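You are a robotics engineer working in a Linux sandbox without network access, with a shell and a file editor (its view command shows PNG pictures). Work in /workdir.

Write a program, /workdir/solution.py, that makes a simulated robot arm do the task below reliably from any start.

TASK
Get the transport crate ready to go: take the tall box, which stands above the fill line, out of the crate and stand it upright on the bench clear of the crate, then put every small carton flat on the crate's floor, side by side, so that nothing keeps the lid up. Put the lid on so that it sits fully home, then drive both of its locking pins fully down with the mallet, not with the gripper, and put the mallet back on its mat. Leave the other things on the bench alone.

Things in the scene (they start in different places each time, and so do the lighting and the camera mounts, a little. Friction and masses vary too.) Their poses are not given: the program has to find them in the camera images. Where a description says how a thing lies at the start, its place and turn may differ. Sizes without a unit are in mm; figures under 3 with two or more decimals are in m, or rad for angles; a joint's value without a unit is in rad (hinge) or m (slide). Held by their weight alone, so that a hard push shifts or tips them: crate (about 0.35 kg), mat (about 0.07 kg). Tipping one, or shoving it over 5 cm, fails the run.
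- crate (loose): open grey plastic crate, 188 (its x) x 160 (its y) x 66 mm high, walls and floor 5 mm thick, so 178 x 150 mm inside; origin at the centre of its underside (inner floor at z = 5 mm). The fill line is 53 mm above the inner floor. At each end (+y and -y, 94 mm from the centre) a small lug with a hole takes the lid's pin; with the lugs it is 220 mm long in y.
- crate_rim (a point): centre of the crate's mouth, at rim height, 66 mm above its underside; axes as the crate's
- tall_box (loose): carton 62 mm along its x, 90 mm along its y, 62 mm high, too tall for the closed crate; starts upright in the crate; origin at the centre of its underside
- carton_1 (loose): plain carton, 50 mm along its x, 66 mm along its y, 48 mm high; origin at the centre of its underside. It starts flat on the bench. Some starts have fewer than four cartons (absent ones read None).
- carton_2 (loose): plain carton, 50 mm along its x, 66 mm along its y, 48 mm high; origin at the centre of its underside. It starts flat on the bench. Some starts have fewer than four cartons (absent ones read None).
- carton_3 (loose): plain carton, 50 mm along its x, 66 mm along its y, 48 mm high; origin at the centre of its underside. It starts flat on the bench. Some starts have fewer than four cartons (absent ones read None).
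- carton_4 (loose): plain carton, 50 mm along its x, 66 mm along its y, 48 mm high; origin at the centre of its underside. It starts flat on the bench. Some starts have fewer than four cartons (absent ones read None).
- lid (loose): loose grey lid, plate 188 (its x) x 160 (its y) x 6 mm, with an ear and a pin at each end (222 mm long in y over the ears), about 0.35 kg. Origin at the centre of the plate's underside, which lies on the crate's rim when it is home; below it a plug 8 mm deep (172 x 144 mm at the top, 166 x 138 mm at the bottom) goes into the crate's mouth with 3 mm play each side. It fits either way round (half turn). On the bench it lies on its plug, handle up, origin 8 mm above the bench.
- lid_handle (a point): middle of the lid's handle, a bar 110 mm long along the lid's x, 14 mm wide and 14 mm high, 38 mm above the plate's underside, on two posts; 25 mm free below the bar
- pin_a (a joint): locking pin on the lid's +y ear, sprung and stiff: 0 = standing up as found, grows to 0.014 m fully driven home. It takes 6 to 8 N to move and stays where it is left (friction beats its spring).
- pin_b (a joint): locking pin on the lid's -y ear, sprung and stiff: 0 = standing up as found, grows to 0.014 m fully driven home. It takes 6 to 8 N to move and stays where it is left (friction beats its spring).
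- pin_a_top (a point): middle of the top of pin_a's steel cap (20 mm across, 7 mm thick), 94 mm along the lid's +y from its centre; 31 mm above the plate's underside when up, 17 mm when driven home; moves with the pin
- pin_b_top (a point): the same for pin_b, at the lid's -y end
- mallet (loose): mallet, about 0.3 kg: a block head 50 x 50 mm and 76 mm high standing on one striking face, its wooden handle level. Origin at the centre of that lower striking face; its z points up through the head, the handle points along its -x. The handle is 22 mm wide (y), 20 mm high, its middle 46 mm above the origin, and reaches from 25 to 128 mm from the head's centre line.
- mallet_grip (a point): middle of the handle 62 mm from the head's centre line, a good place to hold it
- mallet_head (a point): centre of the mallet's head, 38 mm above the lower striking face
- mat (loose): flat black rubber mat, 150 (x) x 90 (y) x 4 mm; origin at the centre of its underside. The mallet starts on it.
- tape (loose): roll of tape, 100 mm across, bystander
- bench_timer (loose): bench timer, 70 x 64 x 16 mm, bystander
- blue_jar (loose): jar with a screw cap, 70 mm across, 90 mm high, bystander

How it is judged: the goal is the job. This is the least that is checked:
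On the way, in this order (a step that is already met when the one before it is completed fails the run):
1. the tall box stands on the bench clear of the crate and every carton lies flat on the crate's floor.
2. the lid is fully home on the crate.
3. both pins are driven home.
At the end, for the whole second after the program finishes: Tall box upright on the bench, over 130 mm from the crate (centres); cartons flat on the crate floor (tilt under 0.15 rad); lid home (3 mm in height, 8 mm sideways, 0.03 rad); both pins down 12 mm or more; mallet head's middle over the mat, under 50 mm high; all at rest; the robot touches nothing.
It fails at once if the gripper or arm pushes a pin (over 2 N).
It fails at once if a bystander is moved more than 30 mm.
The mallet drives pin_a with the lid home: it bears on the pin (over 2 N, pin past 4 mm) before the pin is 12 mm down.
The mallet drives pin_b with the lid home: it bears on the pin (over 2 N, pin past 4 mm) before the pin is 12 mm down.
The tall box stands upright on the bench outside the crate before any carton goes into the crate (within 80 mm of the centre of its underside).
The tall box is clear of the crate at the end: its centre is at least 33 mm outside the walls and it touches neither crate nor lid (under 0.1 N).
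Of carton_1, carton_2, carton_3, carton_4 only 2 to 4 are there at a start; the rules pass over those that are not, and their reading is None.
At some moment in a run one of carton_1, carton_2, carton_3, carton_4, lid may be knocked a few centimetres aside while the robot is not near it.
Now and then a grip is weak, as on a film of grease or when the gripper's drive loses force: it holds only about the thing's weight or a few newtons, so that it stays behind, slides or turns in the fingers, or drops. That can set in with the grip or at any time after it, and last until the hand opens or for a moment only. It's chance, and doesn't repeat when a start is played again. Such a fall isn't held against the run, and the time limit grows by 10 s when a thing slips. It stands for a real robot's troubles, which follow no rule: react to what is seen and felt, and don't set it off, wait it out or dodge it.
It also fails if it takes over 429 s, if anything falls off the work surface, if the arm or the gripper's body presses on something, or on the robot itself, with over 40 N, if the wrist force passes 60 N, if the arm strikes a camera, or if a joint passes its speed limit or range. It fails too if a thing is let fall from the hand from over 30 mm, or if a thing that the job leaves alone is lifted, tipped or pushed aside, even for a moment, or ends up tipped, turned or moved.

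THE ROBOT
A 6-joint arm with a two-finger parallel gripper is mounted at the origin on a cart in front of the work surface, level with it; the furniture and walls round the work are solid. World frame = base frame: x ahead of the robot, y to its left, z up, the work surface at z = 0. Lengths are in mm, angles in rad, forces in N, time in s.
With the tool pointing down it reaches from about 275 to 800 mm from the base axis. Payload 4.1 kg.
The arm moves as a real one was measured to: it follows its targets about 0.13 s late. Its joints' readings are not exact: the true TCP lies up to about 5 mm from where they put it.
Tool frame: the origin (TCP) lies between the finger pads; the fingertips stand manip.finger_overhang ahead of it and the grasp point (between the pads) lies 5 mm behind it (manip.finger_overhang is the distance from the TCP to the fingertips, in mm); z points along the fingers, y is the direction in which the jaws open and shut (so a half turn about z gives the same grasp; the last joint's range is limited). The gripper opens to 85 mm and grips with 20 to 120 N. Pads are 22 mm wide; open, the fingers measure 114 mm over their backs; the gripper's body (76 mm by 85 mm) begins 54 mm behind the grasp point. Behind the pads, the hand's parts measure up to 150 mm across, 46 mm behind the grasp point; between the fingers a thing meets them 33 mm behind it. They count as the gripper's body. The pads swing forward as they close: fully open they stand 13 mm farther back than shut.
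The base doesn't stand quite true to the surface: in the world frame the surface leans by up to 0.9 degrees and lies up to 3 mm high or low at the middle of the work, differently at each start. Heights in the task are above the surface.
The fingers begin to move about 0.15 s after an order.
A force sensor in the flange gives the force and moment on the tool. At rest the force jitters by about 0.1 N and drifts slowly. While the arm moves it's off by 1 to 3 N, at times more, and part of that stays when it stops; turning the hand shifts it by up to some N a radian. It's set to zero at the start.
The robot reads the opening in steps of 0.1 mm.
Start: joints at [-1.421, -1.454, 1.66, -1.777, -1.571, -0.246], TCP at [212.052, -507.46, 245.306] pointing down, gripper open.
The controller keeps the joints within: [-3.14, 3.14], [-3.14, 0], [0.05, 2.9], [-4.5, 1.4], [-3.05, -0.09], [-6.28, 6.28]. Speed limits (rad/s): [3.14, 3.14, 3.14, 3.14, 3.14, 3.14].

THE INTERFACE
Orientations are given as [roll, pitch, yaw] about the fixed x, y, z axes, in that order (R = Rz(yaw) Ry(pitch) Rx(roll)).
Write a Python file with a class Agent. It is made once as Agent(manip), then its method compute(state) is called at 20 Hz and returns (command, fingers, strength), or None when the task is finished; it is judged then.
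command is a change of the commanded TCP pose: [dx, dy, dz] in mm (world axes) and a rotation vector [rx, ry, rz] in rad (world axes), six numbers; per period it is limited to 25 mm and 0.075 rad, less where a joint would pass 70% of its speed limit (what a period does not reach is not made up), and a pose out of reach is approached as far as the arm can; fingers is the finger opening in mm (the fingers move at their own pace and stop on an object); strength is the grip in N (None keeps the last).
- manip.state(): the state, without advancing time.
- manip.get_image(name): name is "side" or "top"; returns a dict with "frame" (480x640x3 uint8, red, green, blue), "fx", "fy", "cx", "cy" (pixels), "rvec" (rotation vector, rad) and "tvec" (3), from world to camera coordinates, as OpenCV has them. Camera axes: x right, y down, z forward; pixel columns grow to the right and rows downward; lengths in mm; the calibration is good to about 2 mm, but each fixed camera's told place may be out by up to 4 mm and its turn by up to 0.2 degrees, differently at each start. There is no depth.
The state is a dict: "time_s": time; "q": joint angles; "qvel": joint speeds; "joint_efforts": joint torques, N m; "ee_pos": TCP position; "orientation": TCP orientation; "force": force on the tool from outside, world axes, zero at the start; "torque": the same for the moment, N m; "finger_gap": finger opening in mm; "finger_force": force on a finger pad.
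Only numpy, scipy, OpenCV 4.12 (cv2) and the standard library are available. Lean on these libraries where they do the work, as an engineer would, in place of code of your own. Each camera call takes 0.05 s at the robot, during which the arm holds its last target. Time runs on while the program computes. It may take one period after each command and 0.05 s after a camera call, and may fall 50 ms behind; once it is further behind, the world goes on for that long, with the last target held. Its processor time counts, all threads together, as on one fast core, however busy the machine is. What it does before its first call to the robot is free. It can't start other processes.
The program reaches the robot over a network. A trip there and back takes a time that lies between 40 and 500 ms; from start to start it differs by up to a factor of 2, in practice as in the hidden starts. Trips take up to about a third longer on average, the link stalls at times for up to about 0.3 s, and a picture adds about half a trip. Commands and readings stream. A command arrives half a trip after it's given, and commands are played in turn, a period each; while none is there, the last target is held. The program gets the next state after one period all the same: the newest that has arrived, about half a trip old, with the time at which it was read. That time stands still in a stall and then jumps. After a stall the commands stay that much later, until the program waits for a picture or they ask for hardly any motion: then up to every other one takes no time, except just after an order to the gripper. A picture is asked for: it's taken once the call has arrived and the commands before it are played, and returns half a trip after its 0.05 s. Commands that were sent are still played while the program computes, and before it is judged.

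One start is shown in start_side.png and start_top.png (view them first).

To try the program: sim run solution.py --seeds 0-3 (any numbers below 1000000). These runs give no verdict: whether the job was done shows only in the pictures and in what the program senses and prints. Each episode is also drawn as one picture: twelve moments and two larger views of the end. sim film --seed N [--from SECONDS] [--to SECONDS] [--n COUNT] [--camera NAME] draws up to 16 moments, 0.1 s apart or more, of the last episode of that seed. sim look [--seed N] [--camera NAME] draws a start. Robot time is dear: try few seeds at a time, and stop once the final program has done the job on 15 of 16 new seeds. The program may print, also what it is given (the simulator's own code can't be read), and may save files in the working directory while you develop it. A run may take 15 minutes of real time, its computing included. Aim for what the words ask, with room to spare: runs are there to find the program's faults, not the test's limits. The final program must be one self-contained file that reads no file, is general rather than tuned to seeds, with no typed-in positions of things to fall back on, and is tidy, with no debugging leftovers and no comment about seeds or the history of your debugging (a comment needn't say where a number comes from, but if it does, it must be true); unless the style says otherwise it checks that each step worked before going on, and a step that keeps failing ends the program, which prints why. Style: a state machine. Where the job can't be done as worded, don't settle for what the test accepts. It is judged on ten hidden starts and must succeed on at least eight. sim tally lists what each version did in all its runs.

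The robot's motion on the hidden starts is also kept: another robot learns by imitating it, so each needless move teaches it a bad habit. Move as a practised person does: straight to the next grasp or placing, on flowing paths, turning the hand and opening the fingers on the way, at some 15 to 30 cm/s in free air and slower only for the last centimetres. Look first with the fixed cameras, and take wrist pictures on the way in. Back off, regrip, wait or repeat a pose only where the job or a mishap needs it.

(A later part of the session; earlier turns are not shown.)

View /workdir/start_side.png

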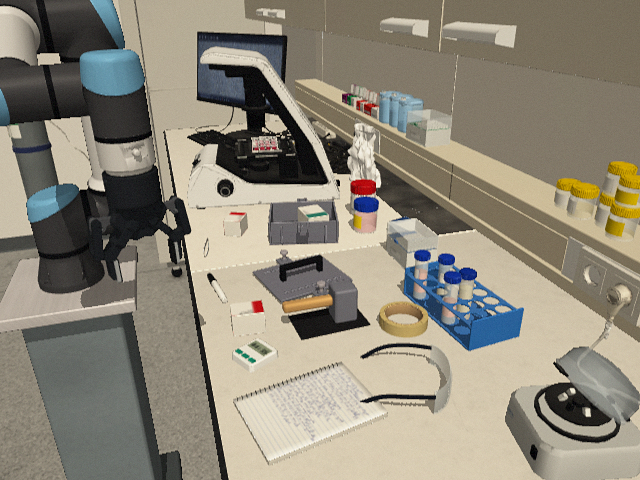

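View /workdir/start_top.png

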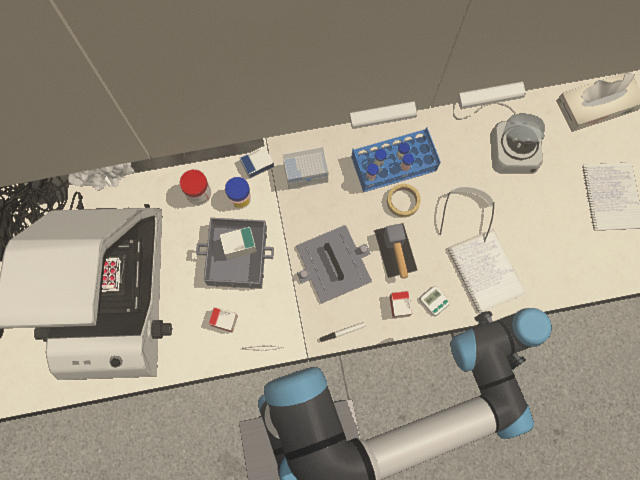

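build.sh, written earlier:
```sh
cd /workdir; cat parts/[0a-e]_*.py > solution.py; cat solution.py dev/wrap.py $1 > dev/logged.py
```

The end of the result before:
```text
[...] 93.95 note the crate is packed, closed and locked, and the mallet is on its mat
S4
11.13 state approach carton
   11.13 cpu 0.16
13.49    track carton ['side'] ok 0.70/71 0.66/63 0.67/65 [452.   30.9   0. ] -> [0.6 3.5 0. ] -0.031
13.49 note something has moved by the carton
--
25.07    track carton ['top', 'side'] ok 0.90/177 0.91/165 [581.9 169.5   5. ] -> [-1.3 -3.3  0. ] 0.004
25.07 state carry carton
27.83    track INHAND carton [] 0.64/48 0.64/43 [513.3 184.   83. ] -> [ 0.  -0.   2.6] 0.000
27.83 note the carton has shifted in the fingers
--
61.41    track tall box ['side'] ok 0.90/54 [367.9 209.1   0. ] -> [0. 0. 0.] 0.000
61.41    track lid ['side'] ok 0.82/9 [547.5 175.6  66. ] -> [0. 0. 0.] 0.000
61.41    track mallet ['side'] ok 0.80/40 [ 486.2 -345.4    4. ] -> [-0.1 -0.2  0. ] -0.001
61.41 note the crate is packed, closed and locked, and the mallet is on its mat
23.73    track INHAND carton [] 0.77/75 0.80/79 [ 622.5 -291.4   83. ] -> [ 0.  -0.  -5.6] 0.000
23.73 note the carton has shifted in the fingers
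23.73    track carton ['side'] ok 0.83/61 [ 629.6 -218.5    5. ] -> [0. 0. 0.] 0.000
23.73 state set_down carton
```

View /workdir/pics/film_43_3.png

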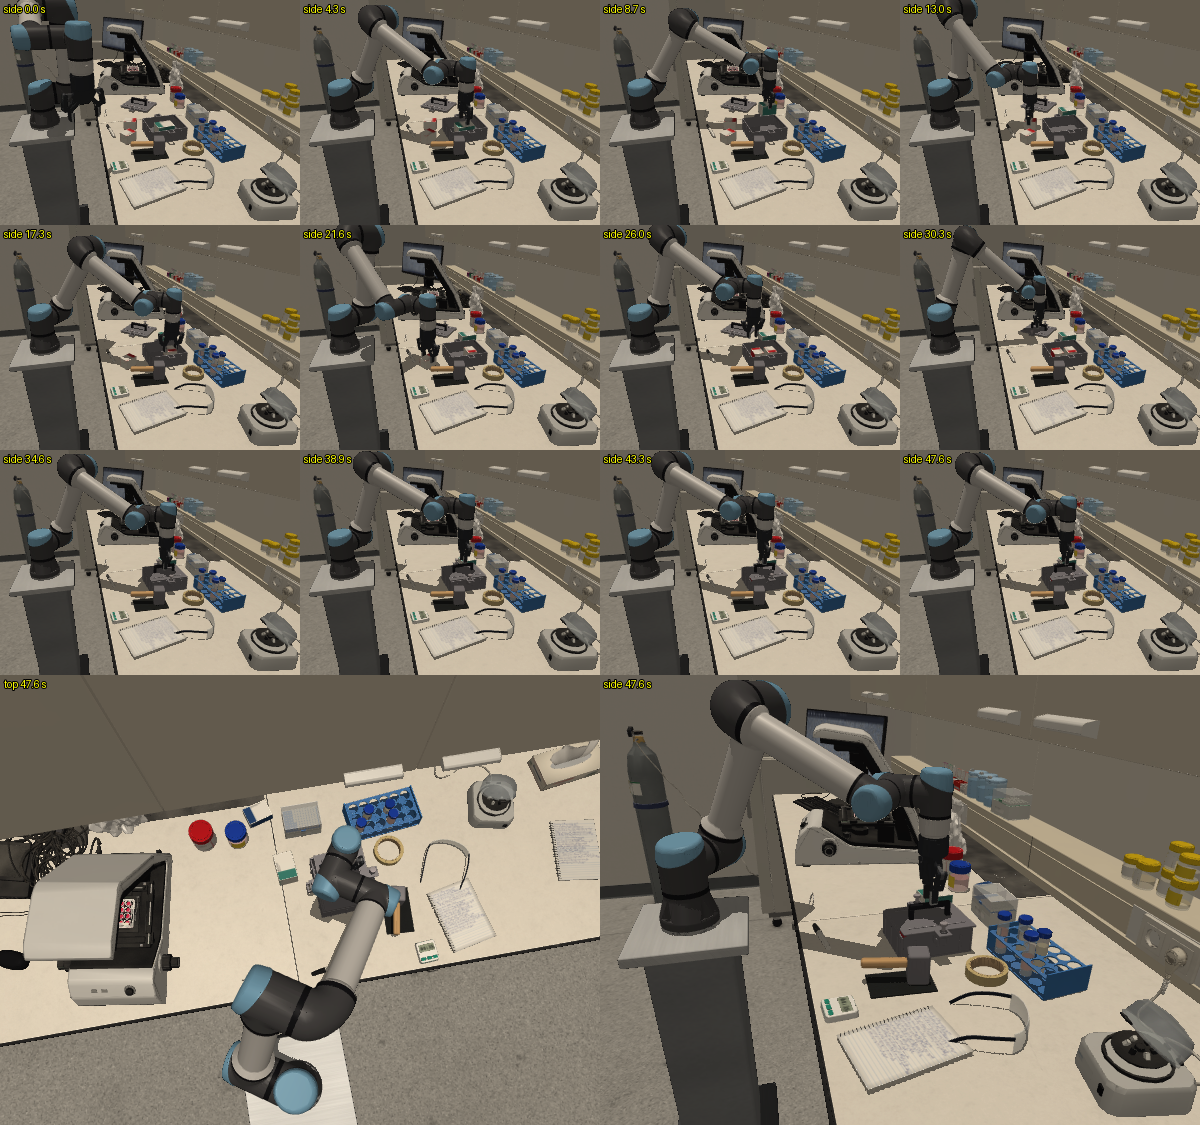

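```bash
cd /workdir; cat build.sh; wc -l parts/*; cat parts/0_head.py parts/a_geometry.py parts/b_vision.py
```

```bash
cd /workdir; cat parts/c_scene.py
```

```bash
cd /workdir; cat parts/d_plan.py
```

```bash
cd /workdir; cat parts/e_agent.py
```

```bash
cd /workdir; cat dev/wrap.py dev/lg.py dev/replay.py dev/show.py; ls dev logs | head -80; sim tally
```

```text
cd /workdir; cat parts/[0a-e]_*.py > solution.py; cat solution.py dev/wrap.py $1 > dev/logged.py
    9 parts/0_head.py
  330 parts/a_geometry.py
  335 parts/b_vision.py
  295 parts/c_scene.py
  343 parts/d_plan.py
  391 parts/e_agent.py
 1703 total
"""Pack a transport crate: tall box out, cartons in, lid on, both pins driven with the mallet.

The arm is stiff and its readings come late, so it cannot feel its way: the job rests on
measuring. Box models of the things are fitted to the edges in both fixed cameras, and the
blue caps on the arm's wrist, which show in every picture, tie the cameras to the arm. A state
machine (class Agent) picks the next job from what the scene looks like, so that a knocked,
slipped or fallen thing is found again and dealt with like any other.
"""

from collections import Counter, namedtuple
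from dataclasses import dataclass
from enum import Enum, auto
from itertools import islice, product

import cv2
import numpy as np
from scipy.spatial.transform import Rotation

cv2.setNumThreads(1)

# ---------------------------------------------------------------------------
# Poses and solids. Lengths in mm, poses as 4 x 4 matrices. Unless a name says
# otherwise they are in the bench frame, whose z = 0 is the true work surface.
# ---------------------------------------------------------------------------

UP = np.array([0.0, 0.0, 1.0])


def pose_of(position=(0, 0, 0), rotvec=(0, 0, 0)):
    pose = np.eye(4)
    pose[:3, :3] = cv2.Rodrigues(np.array(rotvec, float))[0]
    pose[:3, 3] = position
    return pose


def flat_pose(x, y, z, yaw):
    return pose_of((x, y, z), (0, 0, yaw))


HALF_TURN = flat_pose(0, 0, 0, np.pi)


def nudged(pose, shift, rotvec=(0, 0, 0)):
    """The pose shifted, and turned about its own origin, along the outer axes."""
    result = pose_of(pose[:3, 3] + shift, rotvec)
    result[:3, :3] = result[:3, :3] @ pose[:3, :3]
    return result


def apply(pose, points):
    return np.asarray(points, float) @ pose[:3, :3].T + pose[:3, 3]


def turn_between(a, b):
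    return Rotation.from_matrix(b[:3, :3] @ a[:3, :3].T).as_rotvec()


def angle_between(a, b):
    return np.arccos(np.clip((np.trace(a[:3, :3].T @ b[:3, :3]) - 1) / 2, -1, 1))


def turns_of(pose, count, span=2 * np.pi):
    return [nudged(pose, 0, UP * span * k / count) for k in range(count)]


def swung(pose, point, rotvec):
    """The pose turned about a point."""
    return pose_of(point, rotvec) @ pose_of(-point) @ pose


def levelled(pose, up):
    """The pose turned the least way that makes one of its own directions point up."""
    direction = pose[:3, :3] @ up
    axis = np.cross(direction, UP) + (1e-7, 0, 0)
    return nudged(pose, 0, axis / np.linalg.norm(axis) * np.arctan2(np.linalg.norm(axis), direction[2]))


def unit(vectors):
    return vectors / (np.linalg.norm(vectors, axis=-1, keepdims=True) + 1e-9)


def steps(reach, step):
    """Evenly spaced values from -reach to reach, zero among them."""
    count = int(round(reach / step))
    return np.arange(-count, count + 1) * step


class Solid(namedtuple("Solid", "centre axes half colour")):
    """A set of boxes. A colour is red, green, blue and the shading of an upright face."""

    @staticmethod
    def of(*boxes):
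        """From boxes given as (x range, y range, z range, colour)."""
        spans = np.array([box[:3] for box in boxes], float)
        return Solid(spans.mean(2), np.tile(np.eye(3), (len(boxes), 1, 1)),
                     np.ptp(spans, axis=2) / 2, np.array([box[3] for box in boxes], float))

    @staticmethod
    def union(solids):
        return Solid(*(np.concatenate(field) for field in zip(*solids)))

    def at(self, pose):
        return self._replace(centre=apply(pose, self.centre), axes=pose[:3, :3] @ self.axes)

    def only(self, keep):
        return Solid(*(field[keep] for field in self))

    def corners(self):
        signs = np.array(list(product((-1, 1), repeat=3)))
        return self.centre[:, None] + (signs * self.half[:, None]) @ self.axes.transpose(0, 2, 1)

    def edge_points(self, spacing, inset=0.0):
        """Points along the boxes' edges, and the edges' directions."""
        points, directions = [], []
        for centre, axes, half, _ in zip(*self):
            for k in range(3):
                if half[k] > inset:
                    reach = half[k] - inset
                    along = np.linspace(-reach, reach, int(2 * reach / spacing) + 2)
                    local = np.roll(list(product(along, (-half[k - 2], half[k - 2]),
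                                                 (-half[k - 1], half[k - 1]))), k, axis=1)
                    points.append(centre + local @ axes.T)
                    directions.append(np.tile(axes[:, k], (len(local), 1)))
        return np.concatenate(points), np.concatenate(directions)

    def distance(self, points):
        """Signed distance from each point to the nearest box."""
        local = (points.reshape(-1, 3)[None] - self.centre[:, None]) @ self.axes
        beyond = np.abs(local) - self.half[:, None]
        signed = np.linalg.norm(np.maximum(beyond, 0), axis=2) + np.minimum(beyond.max(2), 0)
        return signed.min(0).reshape(points.shape[:-1])

    def trace(self, eye, rays):
        """Range (infinite for a miss) and shaded colour of the box each unit ray meets first."""
        middle = unit(rays.mean(0))
        offset = self.centre - eye
        spread = np.linalg.norm(rays - middle, axis=1).max() * np.linalg.norm(offset, axis=1)
        aside = np.linalg.norm(np.cross(offset, middle), axis=1) - spread - np.linalg.norm(self.half, axis=1)
        near = self.only(aside <= max(0, aside.min()))
        inverse = 1 / (near.axes.transpose(2, 0, 1) @ rays.T + 1e-12).astype(np.float32)
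        start = np.einsum("mi,mij->jm", eye - near.centre, near.axes)[..., None].astype(np.float32)
        slack = near.half.T[..., None].astype(np.float32) * np.abs(inverse)
        enter, leave = -start * inverse - slack, -start * inverse + slack
        ranges = np.where(enter.max(0) <= leave.min(0), enter.max(0), np.inf)
        box, ray = ranges.argmin(0), np.arange(len(rays))
        level = np.abs(near.axes[box, 2, enter[:, box, ray].argmax(0)])
        colour = near.colour[box, :3] * (level + (1 - level) * near.colour[box, 3])[:, None]
        return ranges[box, ray], colour


# ---------------------------------------------------------------------------
# The things. Colours are those of a level face, relative to the bench's.
# ---------------------------------------------------------------------------

WHITE, GREY, BLACK = (1, 1, 1, .58), (.52, .52, .52, .5), (.13, .13, .13, .5)
RED, GREEN, STEEL = (.9, .1, .12, .5), (.25, .6, .52, .5), (.72, .72, .72, .5)
WOOD, RUBBER = (.8, .55, .3, .9), (.38, .38, .38, .8)  # the mallet is rounded: no sharp shading
UNKNOWN = (np.nan,) * 4

CRATE_INSIDE = np.array([178, 150])
CRATE_FLOOR, CRATE_RIM = 5, 66
LID_PLUG, LID_BAR = 8, 38
PIN_Y, PIN_TOP, PIN_STROKE = 94, 31, 14
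MAT_HEIGHT = 4
MALLET_GRIP = np.array([-62.0, 0.0, 46.0])
FULL_OPENING = 85


class Shape:
    """A thing's solid in its own frame, and the ways it can rest.

    `rests` maps the thing's own direction that points up to the number of regrasps it then
    takes to stand it upright. `cue` is the colour by which it is first spotted.
    """

    def __init__(self, name, cue, spacing, rests, *boxes):
        self.name, self.cue, self.rests = name, cue, {(0, 0, 1): 0, **rests}
        self.solid = Solid.of(*boxes)
        self.points, self.directions = self.solid.edge_points(spacing, inset=4)
        self.outline = self.solid.edge_points(10)[0]
        self.size = np.ptp(self.outline, axis=0)
        self.core = self.solid.centre[0]

    def nearest_rest(self, pose):
        return max(self.rests, key=lambda up: pose[2, :3] @ up)

    def resting(self, pose, place):
        """The pose shifted so that the thing stands on a place, its core right above it."""
        foot = np.r_[apply(pose, self.core)[:2], apply(pose, self.outline)[:, 2].min()]
        return nudged(pose, place - foot)

    def displacement(self, a, b):
        """The furthest that any point moves between two poses."""
        return np.linalg.norm(apply(a, self.outline) - apply(b, self.outline), axis=1).max()


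def printed_box(name, width, length, height, ink):
    """A white box with a band of ink across one end of its top, and one inked side."""
    x, y = width / 2, length / 2
    side = 1 if length < FULL_OPENING else 2
    rests = {(1, 0, 0): side, (-1, 0, 0): side, (0, 1, 0): 1, (0, -1, 0): 1, (0, 0, -1): 2}
    return Shape(name, ink, 6, rests,
                 ((-x, x), (-y, y), (0, height), WHITE),
                 ((.7 - x, x - .7), (y - .3 * length, y - .7), (height - .1, height + .1), ink),
                 ((-x - .1, -x + .1), (.7 - y, y - .7), (.7, height - .7), ink))


def mirrored(x, y, z, colour, axis):
    """A box and its mirror image along x (axis 0) or y (axis 1)."""
    other = [x, y, z, colour]
    other[axis] = (-other[axis][1], -other[axis][0])
    return (x, y, z, colour), tuple(other)


CARTON = printed_box("carton", 50, 66, 48, RED)
TALL_BOX = printed_box("tall box", 62, 90, 62, GREEN)
CRATE = Shape("crate", None, 12, {},
              ((-94, 94), (-80, 80), (0, CRATE_FLOOR), GREY),
              *mirrored((89, 94), (-80, 80), (CRATE_FLOOR, CRATE_RIM), GREY, 0),
              *mirrored((-94, 94), (75, 80), (CRATE_FLOOR, CRATE_RIM), GREY, 1),
              *mirrored((-16, 16), (105, 110), (58, CRATE_RIM), GREY, 1),
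              *mirrored((11, 16), (80, 110), (58, CRATE_RIM), GREY, 1),
              *mirrored((-16, -11), (80, 110), (58, CRATE_RIM), GREY, 1))
LID = Shape("lid", BLACK, 10, {},
            ((-94, 94), (-80, 80), (0, 6), GREY),
            ((-85, 85), (-71, 71), (-LID_PLUG, 0), GREY),
            ((-55, 55), (-7, 7), (LID_BAR - 7, LID_BAR + 7), BLACK),
            *mirrored((41, 55), (-7, 7), (6, LID_BAR - 7), BLACK, 0),
            *mirrored((-17, 17), (80, 111), (0, 6), GREY, 1),
            *mirrored((-9, 9), (PIN_Y - 9, PIN_Y + 9), (PIN_TOP - 7, PIN_TOP), STEEL, 1))
MALLET = Shape("mallet", WOOD, 7, {(-1, 0, 0): 1, (0, 1, 0): 2, (0, -1, 0): 2, (0, 0, -1): 2},
               ((-24, 24), (-24, 24), (0, 75), RUBBER),
               ((-127, -24), (-9.7, 9.7), (38, 54), WOOD))
MAT = Shape("mat", None, 12, {}, ((-75, 75), (-45, 45), (0, MAT_HEIGHT), BLACK))


@dataclass(eq=False)
class Thing:
    shape: Shape
    pose: np.ndarray
    evidence: float = 0.0  # how much of it was seen when the pose was measured; 0 if only expected
    lost: bool = False     # it was looked for at this pose and is not there

    @property
    def solid(self):
        return self.shape.solid.at(self.pose)

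    @property
    def outline(self):
        return apply(self.pose, self.shape.outline)

    @property
    def middle(self):
        return apply(self.pose, self.shape.core)


# ---------------------------------------------------------------------------
# The robot
# ---------------------------------------------------------------------------

# Denavit-Hartenberg table of the arm: d, a, alpha. The last row ends at the TCP.
LINKS = ((163, 0, np.pi / 2), (0, -425, 0), (0, -392, 0),
         (134, 0, np.pi / 2), (100, 0, -np.pi / 2), (259.4, 0, 0))
JOINT_LIMITS = np.array([[-3.14, 3.14], [-3.14, 0], [.05, 2.9], [-4.5, 1.4], [-3.05, -.09], [-6.28, 6.28]])
FINGER_OVERHANG = 14


def link_frames(q):
    """The frame after each joint, in the base frame; the last is the tool's."""
    frame, frames = np.diag([-1.0, -1.0, 1.0, 1.0]), []
    for angle, (d, a, alpha) in zip(q, LINKS):
        c, s, ca, sa = np.cos(angle), np.sin(angle), np.cos(alpha), np.sin(alpha)
        frame = frame @ [[c, -s * ca, s * sa, a * c], [s, c * ca, -c * sa, a * s],
                         [0, sa, ca, d], [0, 0, 0, 1]]
        frames.append(frame)
    frames[-1] = frame @ flat_pose(0, 0, 0, -np.pi / 2)
    return np.array(frames)


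def joints_for(tool, q):
    """Joint angles for a tool pose in the base frame, by Newton steps from q."""
    for _ in range(8):
        frames = link_frames(q)
        error = np.r_[tool[:3, 3] - frames[-1, :3, 3], turn_between(frames[-1], tool)]
        if np.abs(error[:3]).max() < 1 and np.abs(error[3:]).max() < 0.005:
            break
        joints = np.concatenate([[np.eye(4)], frames[:-1]])
        axes = joints[:, :3, 2]
        jacobian = np.c_[np.cross(axes, frames[-1, :3, 3] - joints[:, :3, 3]), axes].T
        step = np.linalg.solve(jacobian, error)
        q = q + step / max(1, np.abs(step).max() / 0.6)
    return q


def fingertip_reach(gap):
    """How far the fingertips stand ahead of the TCP: they swing back as the hand opens."""
    return FINGER_OVERHANG - 57.2 + np.sqrt(57.5 ** 2 - (gap / 2 - 5.7) ** 2)


def hand_solid(gap):
    """The gripper in the tool frame: fingers, their linkage in two steps, and the body."""
    y, tip = gap / 2, fingertip_reach(gap)
    return Solid.of(*mirrored((-11, 11), (y, y + 14.5), (tip - 34, tip), UNKNOWN, 1),
                    *mirrored((-14, 14), (y, y + 24), (tip - 44, tip - 34), UNKNOWN, 1),
                    *mirrored((-19, 19), (y - 8, max(y + 33, 66)), (-105, tip - 44), UNKNOWN, 1),
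                    ((-38, 38), (-43, 43), (-160, -59), UNKNOWN))


def arm_solid(frames, gap):
    """Generous boxes round the links and the hand."""
    links = (((-65, 490), (-62, 62), (-65, 205)), ((-45, 450), (-52, 52), (-58, 58)),
             ((-43, 43), (-134, 43), (-60, 60)), ((-43, 43), (-43, 100), (-60, 100)))
    return Solid.union([Solid.of((*box, UNKNOWN)).at(frame) for box, frame in zip(links, frames[1:])]
                       + [hand_solid(gap).at(frames[-1])])


def cap_rings():
    """Three rings that outline a blue wrist cap: its top, its shoulder and its slanted base."""
    angle = np.linspace(0, 2 * np.pi, 48, endpoint=False)
    c, s = np.cos(angle), np.sin(angle)
    return np.array([np.c_[30.5 * c - 2.1, 30.5 * s, np.full(48, 55.4)],
                     np.c_[36.1 * c - 2.1, 36.1 * s, np.full(48, 48.3)],
                     np.c_[39.2 * c - 0.5, 39.2 * s, 23.0 - 15.9 * c]])


CAP_RINGS = cap_rings()


def cap_poses(frames):
    """Poses of the three wrist caps: z out through the top, x towards the deep side."""
    origins, axes = frames[:, :3, 3], frames[:, :3, 2]
    poses = np.tile(np.eye(4), (3, 1, 1))
    poses[:, :3, 0] = unit(origins[2] - origins[1]), axes[2], axes[3]
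    poses[:, :3, 2] = -axes[2:5]
    poses[:, :3, 1] = np.cross(poses[:, :3, 2], poses[:, :3, 0])
    poses[:, :3, 3] = origins[2:5] + axes[2:5] * [[7.0], [0.6], [0.0]]
    return poses


# ---------------------------------------------------------------------------
# Seeing: model edges are matched to the pictures along their normals
# ---------------------------------------------------------------------------

# Red, green, blue -> brightness and two colour differences, the latter stressed.
TONES = np.array([[.3, .59, .11], [1.2, -1.2, 0], [.4, .4, -.8]], np.float32)
< truncated lines 354-386 >
...pixels):
    return cv2.remap(image, pixels.astype(np.float32), None, cv2.INTER_LINEAR)


class View:
    """A picture, white-balanced on the bench, with its camera and the arm as it stood.

    The backdrop is what the camera would show without the arm and the things of the job.
    """

    def __init__(self, name, frame, camera, arm, backdrop):
        self.name, self.camera, self.arm = name, camera, arm
        self.backdrop = np.ones(frame.shape, np.float32) if backdrop is None else backdrop
        colours = sample(frame, camera.project(area_grid(15))).reshape(-1, 3)
        brightness = colours.sum(1)
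        low, high = np.percentile(brightness, (70, 90))
        white = colours[(brightness >= low) & (brightness <= high)].mean(0)
        self.rgb = cv2.transform(frame.astype(np.float32), np.diag(1 / white))
        self.tones = cv2.transform(self.rgb, TONES)
        self._slopes = None

    @property
    def slopes(self):
        """The tones' blurred gradients along columns and rows; a unit step peaks near 1."""
        if self._slopes is None:
            soft = cv2.GaussianBlur(self.tones, (5, 5), 0.9)
            self._slopes = [cv2.Sobel(soft, -1, k, 1 - k, ksize=1, scale=1.6) for k in (1, 0)]
        return self._slopes

    def patches(self, colour, height):
        """Blobs of a colour as if lying level at a height: centre, yaw, length and width."""
        grid = area_grid(2, height)
        r, g, b = cv2.split(sample(self.rgb, self.camera.project(grid)))
        if colour is RED:
            mask = (r - np.maximum(g, b) > 0.4 * r) & (r > 0.2) & (g < 1.3 * b + 0.05)
        elif colour is GREEN:
            mask = (g - r > 0.3 * g) & (g > b) & (g > 0.2)
        elif colour is WOOD:
            mask = (r - b > 0.3 * r) & (g < 0.87 * r) & (g > 1.1 * b) & (r > 0.3)
        else:
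            around = cv2.morphologyEx(g, cv2.MORPH_CLOSE, np.ones((19, 19)))
            mask = (g < 0.6 * around) & (around < 0.85)
        mask = cv2.morphologyEx(mask.astype(np.uint8), cv2.MORPH_OPEN, np.ones((3, 3)))
        for contour in cv2.findContours(mask, cv2.RETR_EXTERNAL, cv2.CHAIN_APPROX_NONE)[0]:
            points = grid[contour[:, 0, 1], contour[:, 0, 0], :2].astype(np.float32)
            centre, sides, degrees = cv2.minAreaRect(points)
            yaw = np.radians(degrees + 90 * (sides[1] > sides[0]))
            yield np.array(centre), yaw, max(sides) + 2, min(sides) + 2


def edge_offsets(view, pixels, normals, taps, reach):
    """How far along its normal each expected run of colour steps is found, and how strongly."""
    shifts = steps(reach + 1.5, TAP_STEP)
    along = np.arange(len(shifts) + len(TAP_OFFSETS) - 1) * TAP_STEP + shifts[0] + TAP_OFFSETS[0]
    profile = sample(view.tones, pixels[:, None] + along[:, None] * normals[:, None])
    windows = np.lib.stride_tricks.sliding_window_view(np.diff(profile, axis=1), taps.shape[1], 1)
    response = np.einsum("nsct,ntc->ns", windows, taps) / (taps ** 2).sum((1, 2))[:, None]
    response = cv2.filter2D(response, -1, np.array([[.5, 1, 1, 1, .5]]))
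    preferred = response * (np.abs(shifts) <= reach) * (1 - 0.3 * (shifts / reach) ** 2)
    best = preferred.argmax(1)
    peak = response[np.arange(len(best)), best]
    weights = np.maximum(response - peak[:, None] / 2, 0) * (np.abs(shifts - shifts[best, None]) < 1.7)
    return weights @ shifts / (weights.sum(1) + 1e-9), peak


class Edges:
    """A thing's edge points that show in one view, and the colour steps expected across them."""

    def __init__(self, view, shape, pose, others):
        self.view, camera = view, view.camera
        world = Solid.union([shape.solid.at(pose), view.arm] + [thing.solid for thing in others])
        self.points, self.directions = shape.points, shape.directions
        towards = apply(pose, self.points) - camera.eye
        keep = world.trace(camera.eye, unit(towards))[0] > np.linalg.norm(towards, axis=1) - 1
        self.points, self.directions = self.points[keep], self.directions[keep]
        self.taps = np.zeros((0, len(TAP_OFFSETS) - 1, 3))
        if keep.any():
            pixels, normals = self.in_picture(pose)
            across = pixels[:, None] + TAP_OFFSETS[:, None] * normals[:, None]
            ranges, colours = world.trace(camera.eye, camera.rays(across).reshape(-1, 3))
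            colours = np.where(np.isinf(ranges).reshape(len(pixels), -1, 1),
                               sample(view.backdrop, pixels[:, None]), colours.reshape(len(pixels), -1, 3))
            taps = np.diff(colours @ TONES.T, axis=1)
            keep = np.isfinite(taps).all((1, 2)) & (np.linalg.norm(taps[:, 3], axis=1) > 0.15)
            self.points, self.directions, self.taps = self.points[keep], self.directions[keep], taps[keep]
        self.step = self.taps[:, 2:5].sum(1)
        self.weight = np.minimum(np.linalg.norm(self.step, axis=1), 0.8)

    def in_picture(self, pose):
        pixels = self.view.camera.project(apply(pose, self.points))
        along = self.view.camera.project(apply(pose, self.points + self.directions)) - pixels
        return pixels, unit(along[:, ::-1] * [1, -1])

    def coarse_support(self, pose, shifts):
        """Edge support for the pose under each of many shifts."""
        some = slice(None, None, max(1, len(self.points) // 90))
        pixels, normals = (values[some] for values in self.in_picture(pose))
        points = apply(pose, self.points[some])
        rates = [self.view.camera.project(points + axis) - pixels for axis in np.eye(3)]
        moved = pixels + np.tensordot(shifts, rates, 1)
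        step = self.step[some] / ((self.step[some] ** 2).sum(1, keepdims=True) + 1e-3)
        response = sum(np.einsum("snc,nc->sn", sample(slope, moved), (step * n[:, None]).astype(np.float32))
                       for slope, n in zip(self.view.slopes, normals.T))
        return np.clip(response, -0.2, 0.7) @ self.weight[some] * some.step

    def measure(self, pose, reach):
        """Offsets of the edges found, their weights, and their rates for a shift and a turn."""
        pixels, normals = self.in_picture(pose)
        offsets, strength = edge_offsets(self.view, pixels, normals, self.taps, reach)
        points = apply(pose, self.points)
        rates = np.stack([((self.view.camera.project(points + axis) - pixels) * normals).sum(1)
                          for axis in np.eye(3)], 1)
        weights = self.weight * np.clip((strength - 0.1) / 0.3, 0, 1)
        return offsets, weights, np.c_[rates, np.cross(points - pose[:3, 3], rates)]


def robust_solve(rates, offsets, weights, scale, damping):
    """Damped least squares with Cauchy weights."""
    step = np.zeros(rates.shape[1])
    for widen in (2, 1.4, 1, 1):
        w = weights / (1 + ((offsets - rates @ step) / (scale * widen)) ** 2)
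        step = np.linalg.solve(rates.T @ (rates * w[:, None]) + damping, rates.T @ (w * offsets))
    return step


class Fit(namedtuple("Fit", "pose expected evidence")):
    """A pose, the amount of edge that should show there, and the amount that does."""

    @property
    def score(self):
        return self.evidence / (self.expected + 2)


# The motions a fit may make: columns of shift and turn.
FREE = np.eye(6)
LEVEL = FREE[:, [0, 1, 5]]
DAMPING = np.diag([.003, .003, .003, 10, 10, 10])


def visible_edges(shape, pose, views, others):
    edges = (Edges(view, shape, pose, others) for view in views)
    return [e for e in edges if len(e.points) >= 5]


def refine(shape, pose, views, others, freedom=LEVEL, reaches=((3, 2), (1.5, 1.5))):
    """Fit a thing's pose to the views, from a guess that is within a few pixels."""
    for stage in reaches:
        edges = visible_edges(shape, pose, views, others)
        if not edges:
            return Fit(pose, 0.0, 0.0)
        for reach in stage:
            offsets, weights, rates = map(np.concatenate, zip(*(e.measure(pose, reach) for e in edges)))
            step = freedom @ robust_solve(rates @ freedom, offsets, weights, reach / 3,
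                                          freedom.T @ DAMPING @ freedom)
            pose = nudged(pose, step[:3], step[3:])
    found = weights @ np.exp(-((offsets - rates @ step) / 1.2) ** 4)
    return Fit(pose, sum(e.weight.sum() for e in edges), found)


def level_shifts(reach, step):
    return np.array(list(product(steps(reach, step), steps(reach, step), [0])))


def best_nearby(shape, guess, views, others, shifts, yaws=(0,)):
    """The best supported of the given shifts and turns of a guess."""
    edges = visible_edges(shape, guess, views, others)
    if not edges:
        return Fit(guess, 0.0, 0.0)
    poses = [nudged(guess, 0, UP * yaw) for yaw in yaws]
    support = np.array([sum(e.coarse_support(pose, shifts) for e in edges) for pose in poses])
    k, j = np.unravel_index(support.argmax(), support.shape)
    return Fit(nudged(poses[k], shifts[j]), 8 + sum(e.weight.sum() for e in edges), support[k, j])


def best_fits(fits, count):
    return sorted(fits, key=lambda fit: -fit.score)[:count]


def search(shape, guesses, views, others, reach, turn):
    """The best fit within a level distance and a turn of any of the guesses."""
    yaw_step = 12.5 / shape.size.max()
    rough = [best_nearby(shape, guess, views, others, level_shifts(reach, 5), steps(turn, yaw_step))
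             for guess in guesses]
    close = [best_nearby(shape, fit.pose, views, others, level_shifts(6, 1.5), steps(1.2, 0.3) * yaw_step)
             for fit in best_fits(rough, 2)]
    return best_fits([refine(shape, fit.pose, views, others, reaches=((1.5, 1.5),)) for fit in close], 1)[0]


def picture_shift(view, pixels, normals, taps, weights, reach):
    """The shift in the picture that lays an outline on its edges, or None if it is not plain."""
    shift = np.zeros(2)
    for r in (reach, (reach + 1.5) / 2, 1.5, 1.5):
        offsets, strength = edge_offsets(view, pixels + shift, normals, taps, r)
        found = weights * np.clip((strength - 0.1) / 0.3, 0, 1)
        shift += robust_solve(normals, offsets, found, r / 3, 0.01 * np.eye(2))
    found *= np.abs(offsets) < 1
    held = np.linalg.eigvalsh(normals.T @ (normals * found[:, None]))[0]
    return shift if found.sum() > 0.55 * weights.sum() and held > 4 else None


def cap_shift(view, pose, reach):
    """Where a wrist cap shows, relative to where it is expected."""
    towards = unit((view.camera.eye - pose[:3, 3]) @ pose[:3, :3])
    if towards[2] < -0.3:
        return None
    base = CAP_RINGS[2]
    facing = unit(base[:, :2]) @ towards[:2] + 0.12 * towards[2] > -0.05
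    points = view.camera.project(apply(pose, np.concatenate([*CAP_RINGS[:2], base[facing]])))
    hull = cv2.convexHull(points.astype(np.float32))[:, 0]
    hull = np.vstack([hull, hull[:1]])
    length = np.r_[0, np.cumsum(np.linalg.norm(np.diff(hull, axis=0), axis=1))]
    at = np.linspace(0, length[-1], 48, endpoint=False)
    pixels = np.stack([np.interp(at, length, coordinate) for coordinate in hull.T], 1)
    outwards = unit((np.roll(pixels, -1, 0) - np.roll(pixels, 1, 0))[:, ::-1] * [1, -1])
    taps = np.zeros((len(pixels), len(TAP_OFFSETS) - 1, 3))
    taps[:, 3, 1] = 0.4
    return picture_shift(view, pixels, outwards, taps, np.ones(len(pixels)), reach)


class Calibration:
    """Kalman estimate of what is out of true: both cameras, five joints and the surface."""

    CAMERAS = {"top": slice(0, 6), "side": slice(6, 12)}
    JOINTS, SURFACE = slice(12, 17), slice(17, 20)
    SPREAD = np.r_[([2.3] * 3 + [.002] * 3) * 2, [.0015] * 5, 2.5, .009, .009]
    USUAL_JOINT_ERRORS = (.0005, .006, 0, -.002, .001)
    WORK_MIDDLE = np.array([550.0, 0.0, 0.0])

    def __init__(self):
        self.told = {}
        self.errors = np.zeros(20)
        self.errors[self.JOINTS] = self.USUAL_JOINT_ERRORS
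        self.covariance = np.diag(self.SPREAD ** 2)

    def tell(self, name, image):
        pose = np.linalg.inv(pose_of(image["tvec"], image["rvec"]))
        self.told[name] = Camera(pose, np.array([image["fx"], image["fy"]]),
                                 np.array([image["cx"], image["cy"]]))

    def bench_from_base(self, errors):
        height, roll, pitch = errors[self.SURFACE]
        return pose_of(self.WORK_MIDDLE, (roll, pitch, 0)) @ pose_of(-self.WORK_MIDDLE - height * UP)

    def camera(self, name, errors=None):
        errors = self.errors if errors is None else errors
        told, error = self.told[name], errors[self.CAMERAS[name]]
        return told._replace(pose=self.bench_from_base(errors) @ nudged(told.pose, error[:3], error[3:]))

    def frames(self, q, errors=None):
        """Where the links truly are when the joints read q."""
        errors = self.errors if errors is None else errors
        return self.bench_from_base(errors) @ link_frames(q + np.r_[errors[self.JOINTS], 0])

    def to_command(self, tool, q):
        """The pose to command so that the tool truly comes to a pose on the bench."""
        q = joints_for(tool, q)
        return link_frames(q)[-1] @ np.linalg.inv(self.frames(q)[-1]) @ tool

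    def update(self, predict, measured, noise):
        """Take in measurements, one per row; those far from their prediction are left out."""
        expected = predict(self.errors)
        rates = np.stack([(predict(self.errors + step) - expected) / step.sum()
                          for step in np.diag(self.SPREAD / 20)], -1)
        start = self.errors
        for value, centre, rate in zip(measured, expected, rates):
            surprise = value - centre - rate @ (self.errors - start)
            inverse = np.linalg.inv(rate @ self.covariance @ rate.T + noise ** 2 * np.eye(len(value)))
            if surprise @ inverse @ surprise < 20:
                gain = self.covariance @ rate.T @ inverse
                self.errors = self.errors + gain @ surprise
                self.covariance = self.covariance - gain @ rate @ self.covariance

    def sight_caps(self, view, q, reach):
        """Tie a camera to the arm by the blue wrist caps in its picture."""
        def predict(errors):
            caps = cap_poses(self.frames(q, errors)) @ [0, 0, 40, 1]
            return self.camera(view.name, errors).project(caps[:, :3])

        shifts = [cap_shift(view, pose, reach) for pose in cap_poses(self.frames(q))]
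        if view.name == "side":
            shifts[1] = None
        seen = [k for k, shift in enumerate(shifts) if shift is not None]
        if seen:
            measured = predict(self.errors)[seen] + [shifts[k] for k in seen]
            self.update(lambda errors: predict(errors)[seen], measured, 0.2)

    def sight_things(self, points, side_pixels):
        """Find the surface from points of known height that both cameras have seen."""
        top_pixels = self.camera("top").project(points)

        def predict(errors):
            located = self.camera("top", errors).point_at(top_pixels, points[:, 2:])
            return self.camera("side", errors).project(located)

        self.update(predict, side_pixels, 0.35)
```

```text
# ---------------------------------------------------------------------------
# The scene: where everything is
# ---------------------------------------------------------------------------

CELL = 4          # of the maps of the bench
BULK_HEIGHT = 95  # assumed for large things that are no part of the job
GOOD_FIT, SURE_FIT, FAIR_FIT = 0.75, 0.65, 0.55
FAINT_FIT = 0.38  # what is left of a thing's edges in the arm's shadow
ENOUGH_EDGE = 18  # with less expected in a picture, a thing counts as hidden
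MOVED = 4         # a smaller change of pose is taken for measuring noise


class Mishap(Exception):
    """A step did not work; the message says what was noticed."""


def cells_of(points):
    """Row and column in the maps of the bench for each point."""
    index = np.rint((points[..., :2] - (AREA_X[0], AREA_Y[0])) / CELL).astype(int)
    index = np.clip(index, 0, (np.ptp(AREA_X) // CELL - 1, np.ptp(AREA_Y) // CELL - 1))
    return index[..., 0], index[..., 1]


def paint(image, points, value):
    """Fill the convex outline of the points in a map of the bench."""
    corners = np.stack(cells_of(points)[::-1], -1).astype(np.int32)
    cv2.fillConvexPoly(image, cv2.convexHull(corners), value)


def distance_from(mask):
    return cv2.distanceTransform((~mask).astype(np.uint8), cv2.DIST_L2, 5) * CELL


class Scene:
    def __init__(self):
        self.calibration = Calibration()
        self.crate = self.box = self.lid = self.mat = self.mallet = None
        self.cartons = []
        self.mallet_on_mat = None  # the mallet's first pose, in the mat's frame
        self.backdrops = {}
        self.from_clutter = self.from_bulk = self.shade = None

    def things(self, without=None):
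        everything = [self.crate, self.box, self.lid, self.mat, self.mallet, *self.cartons]
        return [thing for thing in everything if thing not in (None, without)]

    def placed(self, without=None):
        return [thing for thing in self.things(without) if not thing.lost]

    def recalibrate(self, views, update, *measurements):
        """Run a calibration update; the things stay where the top camera saw them."""
        things = self.things()
        pixels = [self.calibration.camera("top").project(thing.middle) for thing in things]
        update(*measurements)
        for thing, pixel in zip(things, pixels):
            middle = self.calibration.camera("top").point_at(pixel, thing.middle[2])
            thing.pose = nudged(thing.pose, middle - thing.middle)
        for view in views:
            view.camera = self.calibration.camera(view.name)

    # The first look

    def discover(self, top, side):
        """Find everything in a pair of pictures, with no idea yet of where it is."""
        def patches(colour, height, lengths, widths):
            return [flat_pose(*centre, 0, yaw) for centre, yaw, length, width in top.patches(colour, height)
                    if lengths[0] < length < lengths[1] and widths[0] < width < widths[1]
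                    and np.hypot(*centre) < REACH[1] + 20]

        def found(shape, guesses, reach, turn):
            fit = search(shape, guesses, [top], self.things(), reach, turn) if guesses else None
            return Thing(shape, fit.pose, fit.evidence) if fit and fit.score > FAIR_FIT else None

        def required(shape, *where):
            thing = found(shape, *where)
            if thing is None:
                raise Mishap(f"the {shape.name} is not in the picture")
            return thing

        self.crate = self.box = self.lid = self.mat = self.mallet = None
        self.cartons = []
        bands = patches(GREEN, 67, (45, 110), (15, 90))
        self.crate = required(CRATE, [p for band in bands for p in turns_of(band, 6, np.pi)], 70, 0.26)
        self.box = required(TALL_BOX, [p @ pose_of((0, -31, CRATE_FLOOR))
                                       for band in bands for p in turns_of(band, 4)], 25, 0.3)
        self.lid = required(LID, [nudged(bar, LID_PLUG * UP) for bar in patches(BLACK, 42, (90, 140), (8, 40))
                                  if np.linalg.norm(bar[:3, 3] - self.crate.middle) > 140], 10, 0.12)
        handles = patches(WOOD, 52, (80, 125), (12, 35))
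        self.mat = required(MAT, [p for handle in handles for p in turns_of(handle, 6, np.pi)], 110, 0.26)
        self.mallet = required(MALLET, [p @ pose_of((76, 0, MAT_HEIGHT))
                                        for handle in handles for p in turns_of(handle, 2)], 5, 0.05)
        for band in sorted(patches(RED, 48, (35, 95), (10, 62)), key=lambda band: -band[0, 3]):
            if all(carton.solid.distance(band[:3, 3] + 40 * UP) > 10 for carton in self.cartons):
                carton = found(CARTON, [p @ pose_of((0, -23, 0)) for p in turns_of(band, 4)], 20, 0.4)
                if carton and all(other.solid.distance(carton.middle) > 20 for other in self.cartons):
                    self.cartons.append(carton)
        if len(self.cartons) < 2:
            raise Mishap("fewer than two cartons are in the picture")
        self.find_surface(top, side)
        self.mallet_on_mat = np.linalg.inv(self.mat.pose) @ self.mallet.pose
        self.map_clutter(top)
        self.backdrops = {view.name: self.backdrop_of(view) for view in (top, side)}

    def find_surface(self, top, side):
        """Calibrate the bench's height and lean on the things that both cameras see well."""
        sharp = (self.crate, self.box, self.lid, *self.cartons)
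        points, pixels = [], []
        for thing in sharp:
            thing.pose = refine(thing.shape, thing.pose, [top], self.things(thing), reaches=((1.5,),)).pose
            for edges in visible_edges(thing.shape, thing.pose, [side], self.things(thing)):
                shift = picture_shift(side, *edges.in_picture(thing.pose), edges.taps, edges.weight, 5)
                if shift is not None:
                    points.append(thing.middle)
                    pixels.append(side.camera.project(thing.middle) + shift)
        if len(points) < 3:
            raise Mishap("too few things show in the side picture to find the bench's height")
        self.recalibrate([top, side], self.calibration.sight_things, np.array(points), pixels)
        for thing in sharp:
            thing.pose, _, thing.evidence = refine(thing.shape, thing.pose, [top, side], self.things(thing),
                                                   reaches=((1.5,),))

    def map_clutter(self, top):
        """Map what else is on the bench: all that is dark, coloured or finely marked."""
        tones = sample(top.tones, top.camera.project(area_grid(CELL)))
        brightness = tones[..., 0]
        marks = (cv2.morphologyEx(brightness, cv2.MORPH_BLACKHAT, np.ones((5, 5))) > 0.1).astype(np.uint8)
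        lines = cv2.HoughLinesP(marks, 1, np.pi / 360, 70, minLineLength=450 / CELL, maxLineGap=160 / CELL)
        for x0, y0, x1, y1 in () if lines is None else lines[:, 0]:
            if abs(x1 - x0) < 0.05 * abs(y1 - y0) and marks[:, x0 - 1:x0 + 2].any(1).mean() > 0.55:
                cv2.line(marks, (x0, y0), (x1, y1), 0, 3)  # a joint between two bench tops
        known = np.zeros_like(marks)
        for thing in self.things():
            paint(known, top.camera.point_at(top.camera.project(thing.outline), 0), 1)
        unexplained = cv2.dilate(known, np.ones((7, 7))) == 0
        coloured = np.linalg.norm(tones[..., 1:], axis=2) > 0.2
        clutter = unexplained & ((marks > 0) | (brightness < 0.42) | coloured)
        self.shade = unexplained & (brightness < 0.8)
        covered = (clutter | self.shade).astype(np.float32)
        beyond_edge = covered.mean(1) > 0.8
        covered[beyond_edge] = 0
        bulk = cv2.dilate((cv2.blur(covered, (15, 15)) > 0.78).astype(np.uint8), np.ones((13, 13)))
        clutter[beyond_edge] = clutter[[0, -1]] = clutter[:, [0, -1]] = True
        self.from_clutter, self.from_bulk = distance_from(clutter), distance_from(bulk > 0)

    def backdrop_of(self, view):
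        backdrop = cv2.blur(view.rgb, (3, 3))
        for thing in self.things():
            outline = cv2.convexHull(np.rint(view.camera.project(thing.outline)).astype(np.int32))
            cv2.fillConvexPoly(backdrop, outline, WHITE)
            cv2.polylines(backdrop, [outline], True, WHITE, 7)
        return backdrop

    # Later looks

    def track(self, thing, views, least_score=FAINT_FIT):
        """Look for a thing at and round its place; it is marked as lost if it is plainly not there."""
        shape, others = thing.shape, self.placed(thing)
        fit = refine(shape, thing.pose, views, others, reaches=((2, 1.5),))
        if fit.expected < ENOUGH_EDGE:
            return
        if fit.score < GOOD_FIT:
            guesses = [nudged(thing.pose, 0, UP * yaw) for yaw in (0, -0.5, 0.5)]
            nearby = search(shape, guesses, views, others, 60, 0.25)
            if nearby.score > fit.score + 0.1 and nearby.evidence > fit.evidence and self.overlap(thing, nearby.pose) < 4:
                fit = nearby
        if len(views) > 1 and not thing.evidence:
            askew = refine(shape, fit.pose, views, others, FREE)
            if askew.score > fit.score + 0.1 and shape.displacement(askew.pose, fit.pose) > MOVED:
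                fit = askew
        moved = shape.displacement(fit.pose, thing.pose)
        thing.lost = fit.score < max(least_score, SURE_FIT * (moved > 2 * MOVED))
        if not thing.lost and fit.score > SURE_FIT and (fit.evidence > thing.evidence or moved > MOVED):
            thing.pose, thing.evidence = fit.pose, fit.evidence

    def pose_in_hand(self, thing, tool, view):
        """The held thing's pose, which may have slid or turned between the pads; None if unclear."""
        shape, others = thing.shape, self.placed(thing)
        along, jaws, down, tcp = tool[:3].T
        pads = tcp - 5 * down
        slides = steps(12 if shape is MALLET else 0, 3)[:, None, None] * 4 * along
        shifts = (slides + np.arange(-3, 28, 1.5)[:, None] * down).reshape(-1, 3)
        freedom = np.array([np.r_[down, 0, 0, 0], np.r_[np.cross(jaws, thing.pose[:3, 3] - pads), jaws]]).T

        def best_at(pivots):
            guesses = [swung(thing.pose, pads, pivot * jaws) for pivot in pivots]
            rough = best_fits([best_nearby(shape, guess, [view], others, shifts) for guess in guesses], 3)
            return best_fits([refine(shape, fit.pose, [view], others, freedom) for fit in rough], 1)[0]

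        unchanged = refine(shape, thing.pose, [view], others, freedom[:, :1], ((1.5, 1.5),))
        fit = best_at([0])
        if fit.score < (GOOD_FIT if shape is MALLET else FAIR_FIT):
            fit = best_at(steps(2.1 if shape is MALLET else 0.6, 0.15))
        if fit.score < unchanged.score + 0.12:
            fit = unchanged
        return fit.pose if fit.score > FAINT_FIT else None

    def find_fallen(self, thing, top, side):
        """Search for a lost thing in any attitude, first where its colour shows, then all round."""
        shape, others = thing.shape, self.placed(thing)
        spotted = [np.r_[centre, 0] for view in (top, side) for centre, _, length, _ in view.patches(shape.cue, 35)
                   if 12 < length < 200 and np.linalg.norm(centre - thing.middle[:2]) < 260]
        seeds = [place for place in sorted(spotted, key=lambda place: np.linalg.norm(place - thing.middle))
                 if all(other.solid.distance(place + 35 * UP) > 12 for other in others if other.shape is shape)]
        around = sorted(level_shifts(70, 70), key=np.linalg.norm)
        best = Fit(thing.pose, 0.0, 0.0)
        for seed in seeds[:3] + [thing.middle * (1, 1, 0) + shift for shift in around]:
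            best = best_fits([best, self.fit_any_attitude(thing, seed, top, side, others)], 1)[0]
            if best.score > GOOD_FIT - 0.05:
                break
        if best.score < FAIR_FIT:
            raise Mishap(f"the {shape.name} cannot be found")
        thing.pose, thing.evidence, thing.lost = self.settled(thing, best.pose), best.evidence, False

    def fit_any_attitude(self, thing, seed, top, side, others):
        """The best fit near a place: every rest and yaw from above, then height and lean in both views."""
        shape, views = thing.shape, [top, side]
        ray = unit(top.camera.eye - seed)
        shifts = (level_shifts(8, 4)[:, None] + steps(20, 4)[:, None] * ray).reshape(-1, 3)
        offset = shape.core - shape.solid.centre[-1] if shape is MALLET else np.zeros(3)

        def closer(poses, keep):
            rough = best_fits([best_nearby(shape, pose, views, others, shifts) for pose in poses], keep)
            fits = [refine(shape, fit.pose, views, others, FREE, ((4, 3), (3, 2), (1.5, 1.5))) for fit in rough]
            return best_fits([fit._replace(expected=fit.expected + 10 + 8 * max(0, self.overlap(thing, fit.pose) - 3))
                              for fit in fits], 3)

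        attitudes = [pose for up in shape.rests for pose in turns_of(levelled(np.eye(4), up), 12)]
        guesses = [shape.resting(pose, seed + (pose[:3, :3] @ offset) * (1, 1, 0)) for pose in attitudes]
        yaws = steps(0.2, min(0.17, 15 / shape.size.max()))
        flat = best_fits([best_nearby(shape, pose, [top], others, level_shifts(42, 6), yaws) for pose in guesses], 8)
        fits = closer([nudged(fit.pose, rise * ray) for fit in flat for rise in (15, 55)], 5)
        if FAIR_FIT / 2 < fits[0].score < GOOD_FIT:
            leans = [size * np.array([np.cos(a), np.sin(a), 0]) for size in (0.25, 0.55) for a in np.arange(8) * np.pi / 4]
            poses = [fit.pose for fit in fits] + [nudged(fit.pose, 25 * ray) for fit in flat[:2]]
            fits += closer([swung(pose, apply(pose, shape.core), lean) for pose in poses for lean in leans], 6)
        return best_fits(fits, 1)[0]

    def overlap(self, thing, pose):
        """How deep a thing at a pose would reach into the bench or another thing."""
        points = apply(pose, np.vstack([thing.shape.outline, thing.shape.core]))
        others = self.placed(thing)
        into_others = -Solid.union([other.solid for other in others]).distance(points).min()
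        round_others = -thing.shape.solid.at(pose).distance(np.concatenate([o.outline for o in others])).min()
        return max(into_others, round_others, -points[:, 2].min())

    def floor_under(self, shape, place):
        """The point on which a thing would come to rest if let down at a place."""
        on_mat = (np.abs(apply(np.linalg.inv(self.mat.pose), place)[:2]) < MAT.size[:2] / 2).all()
        in_crate = CRATE_RIM - LID_PLUG if shape is LID else CRATE_FLOOR
        return np.r_[place[:2], in_crate if self.is_over_crate(place) else MAT_HEIGHT * on_mat]

    def is_over_crate(self, point):
        return (np.abs(apply(np.linalg.inv(self.crate.pose), point)[:2]) < CRATE_INSIDE / 2 + 5).all()

    def settled(self, thing, pose):
        """A measured pose made exactly level and flush if it is very nearly so."""
        shape = thing.shape
        level = shape.resting(levelled(pose, shape.nearest_rest(pose)), self.floor_under(shape, apply(pose, shape.core)))
        return level if shape.displacement(level, pose) < MOVED else pose

    def height_map(self, without, margin=12):
        """The height of things over the bench, grown sideways by a margin; the crate counts as full."""
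        heights = np.where(self.from_bulk == 0, BULK_HEIGHT, 0).astype(np.float32)
        crate = Solid.of(((-94, 94), (-80, 80), (0, CRATE_RIM), GREY)).at(self.crate.pose)
        corners = Solid.union([crate] + [thing.solid for thing in self.things(without)]).corners()
        for box in corners[corners[..., 2].max(1).argsort()]:
            paint(heights, box, box[:, 2].max())
        size = 2 * (margin // CELL) + 1
        return cv2.dilate(heights, cv2.getStructuringElement(cv2.MORPH_ELLIPSE, (size, size)))

    # What is done

    def in_crate_frame(self, thing):
        return np.linalg.inv(self.crate.pose) @ thing.pose

    def is_packed(self, carton):
        local = self.in_crate_frame(carton)
        return local[2, 2] > np.cos(0.1) and abs(local[2, 3] - CRATE_FLOOR) < 4 and self.is_over_crate(carton.middle)

    def box_is_out(self):
        local = self.in_crate_frame(self.box)
        return (local[2, 2] > np.cos(0.06) and abs(local[2, 3]) < 3 and np.hypot(*local[:2, 3]) > 150
                and self.crate.solid.distance(self.box.outline).min() > 10
                and self.from_clutter[cells_of(self.box.outline)].min() > 0)

    def lid_is_home(self):
        local = self.in_crate_frame(self.lid)
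        return (local[2, 2] > np.cos(0.025) and abs(local[2, 3] - CRATE_RIM) < 2.5
                and np.hypot(*local[:2, 3]) < 7 and abs(local[1, 0]) < 0.06)

    def mallet_is_on_mat(self):
        head = apply(np.linalg.inv(self.mat.pose), self.mallet.middle)
        return self.mallet.pose[2, 2] > np.cos(0.1) and (np.abs(head[:2]) < MAT.size[:2] / 2 - 8).all() and head[2] < 46
```

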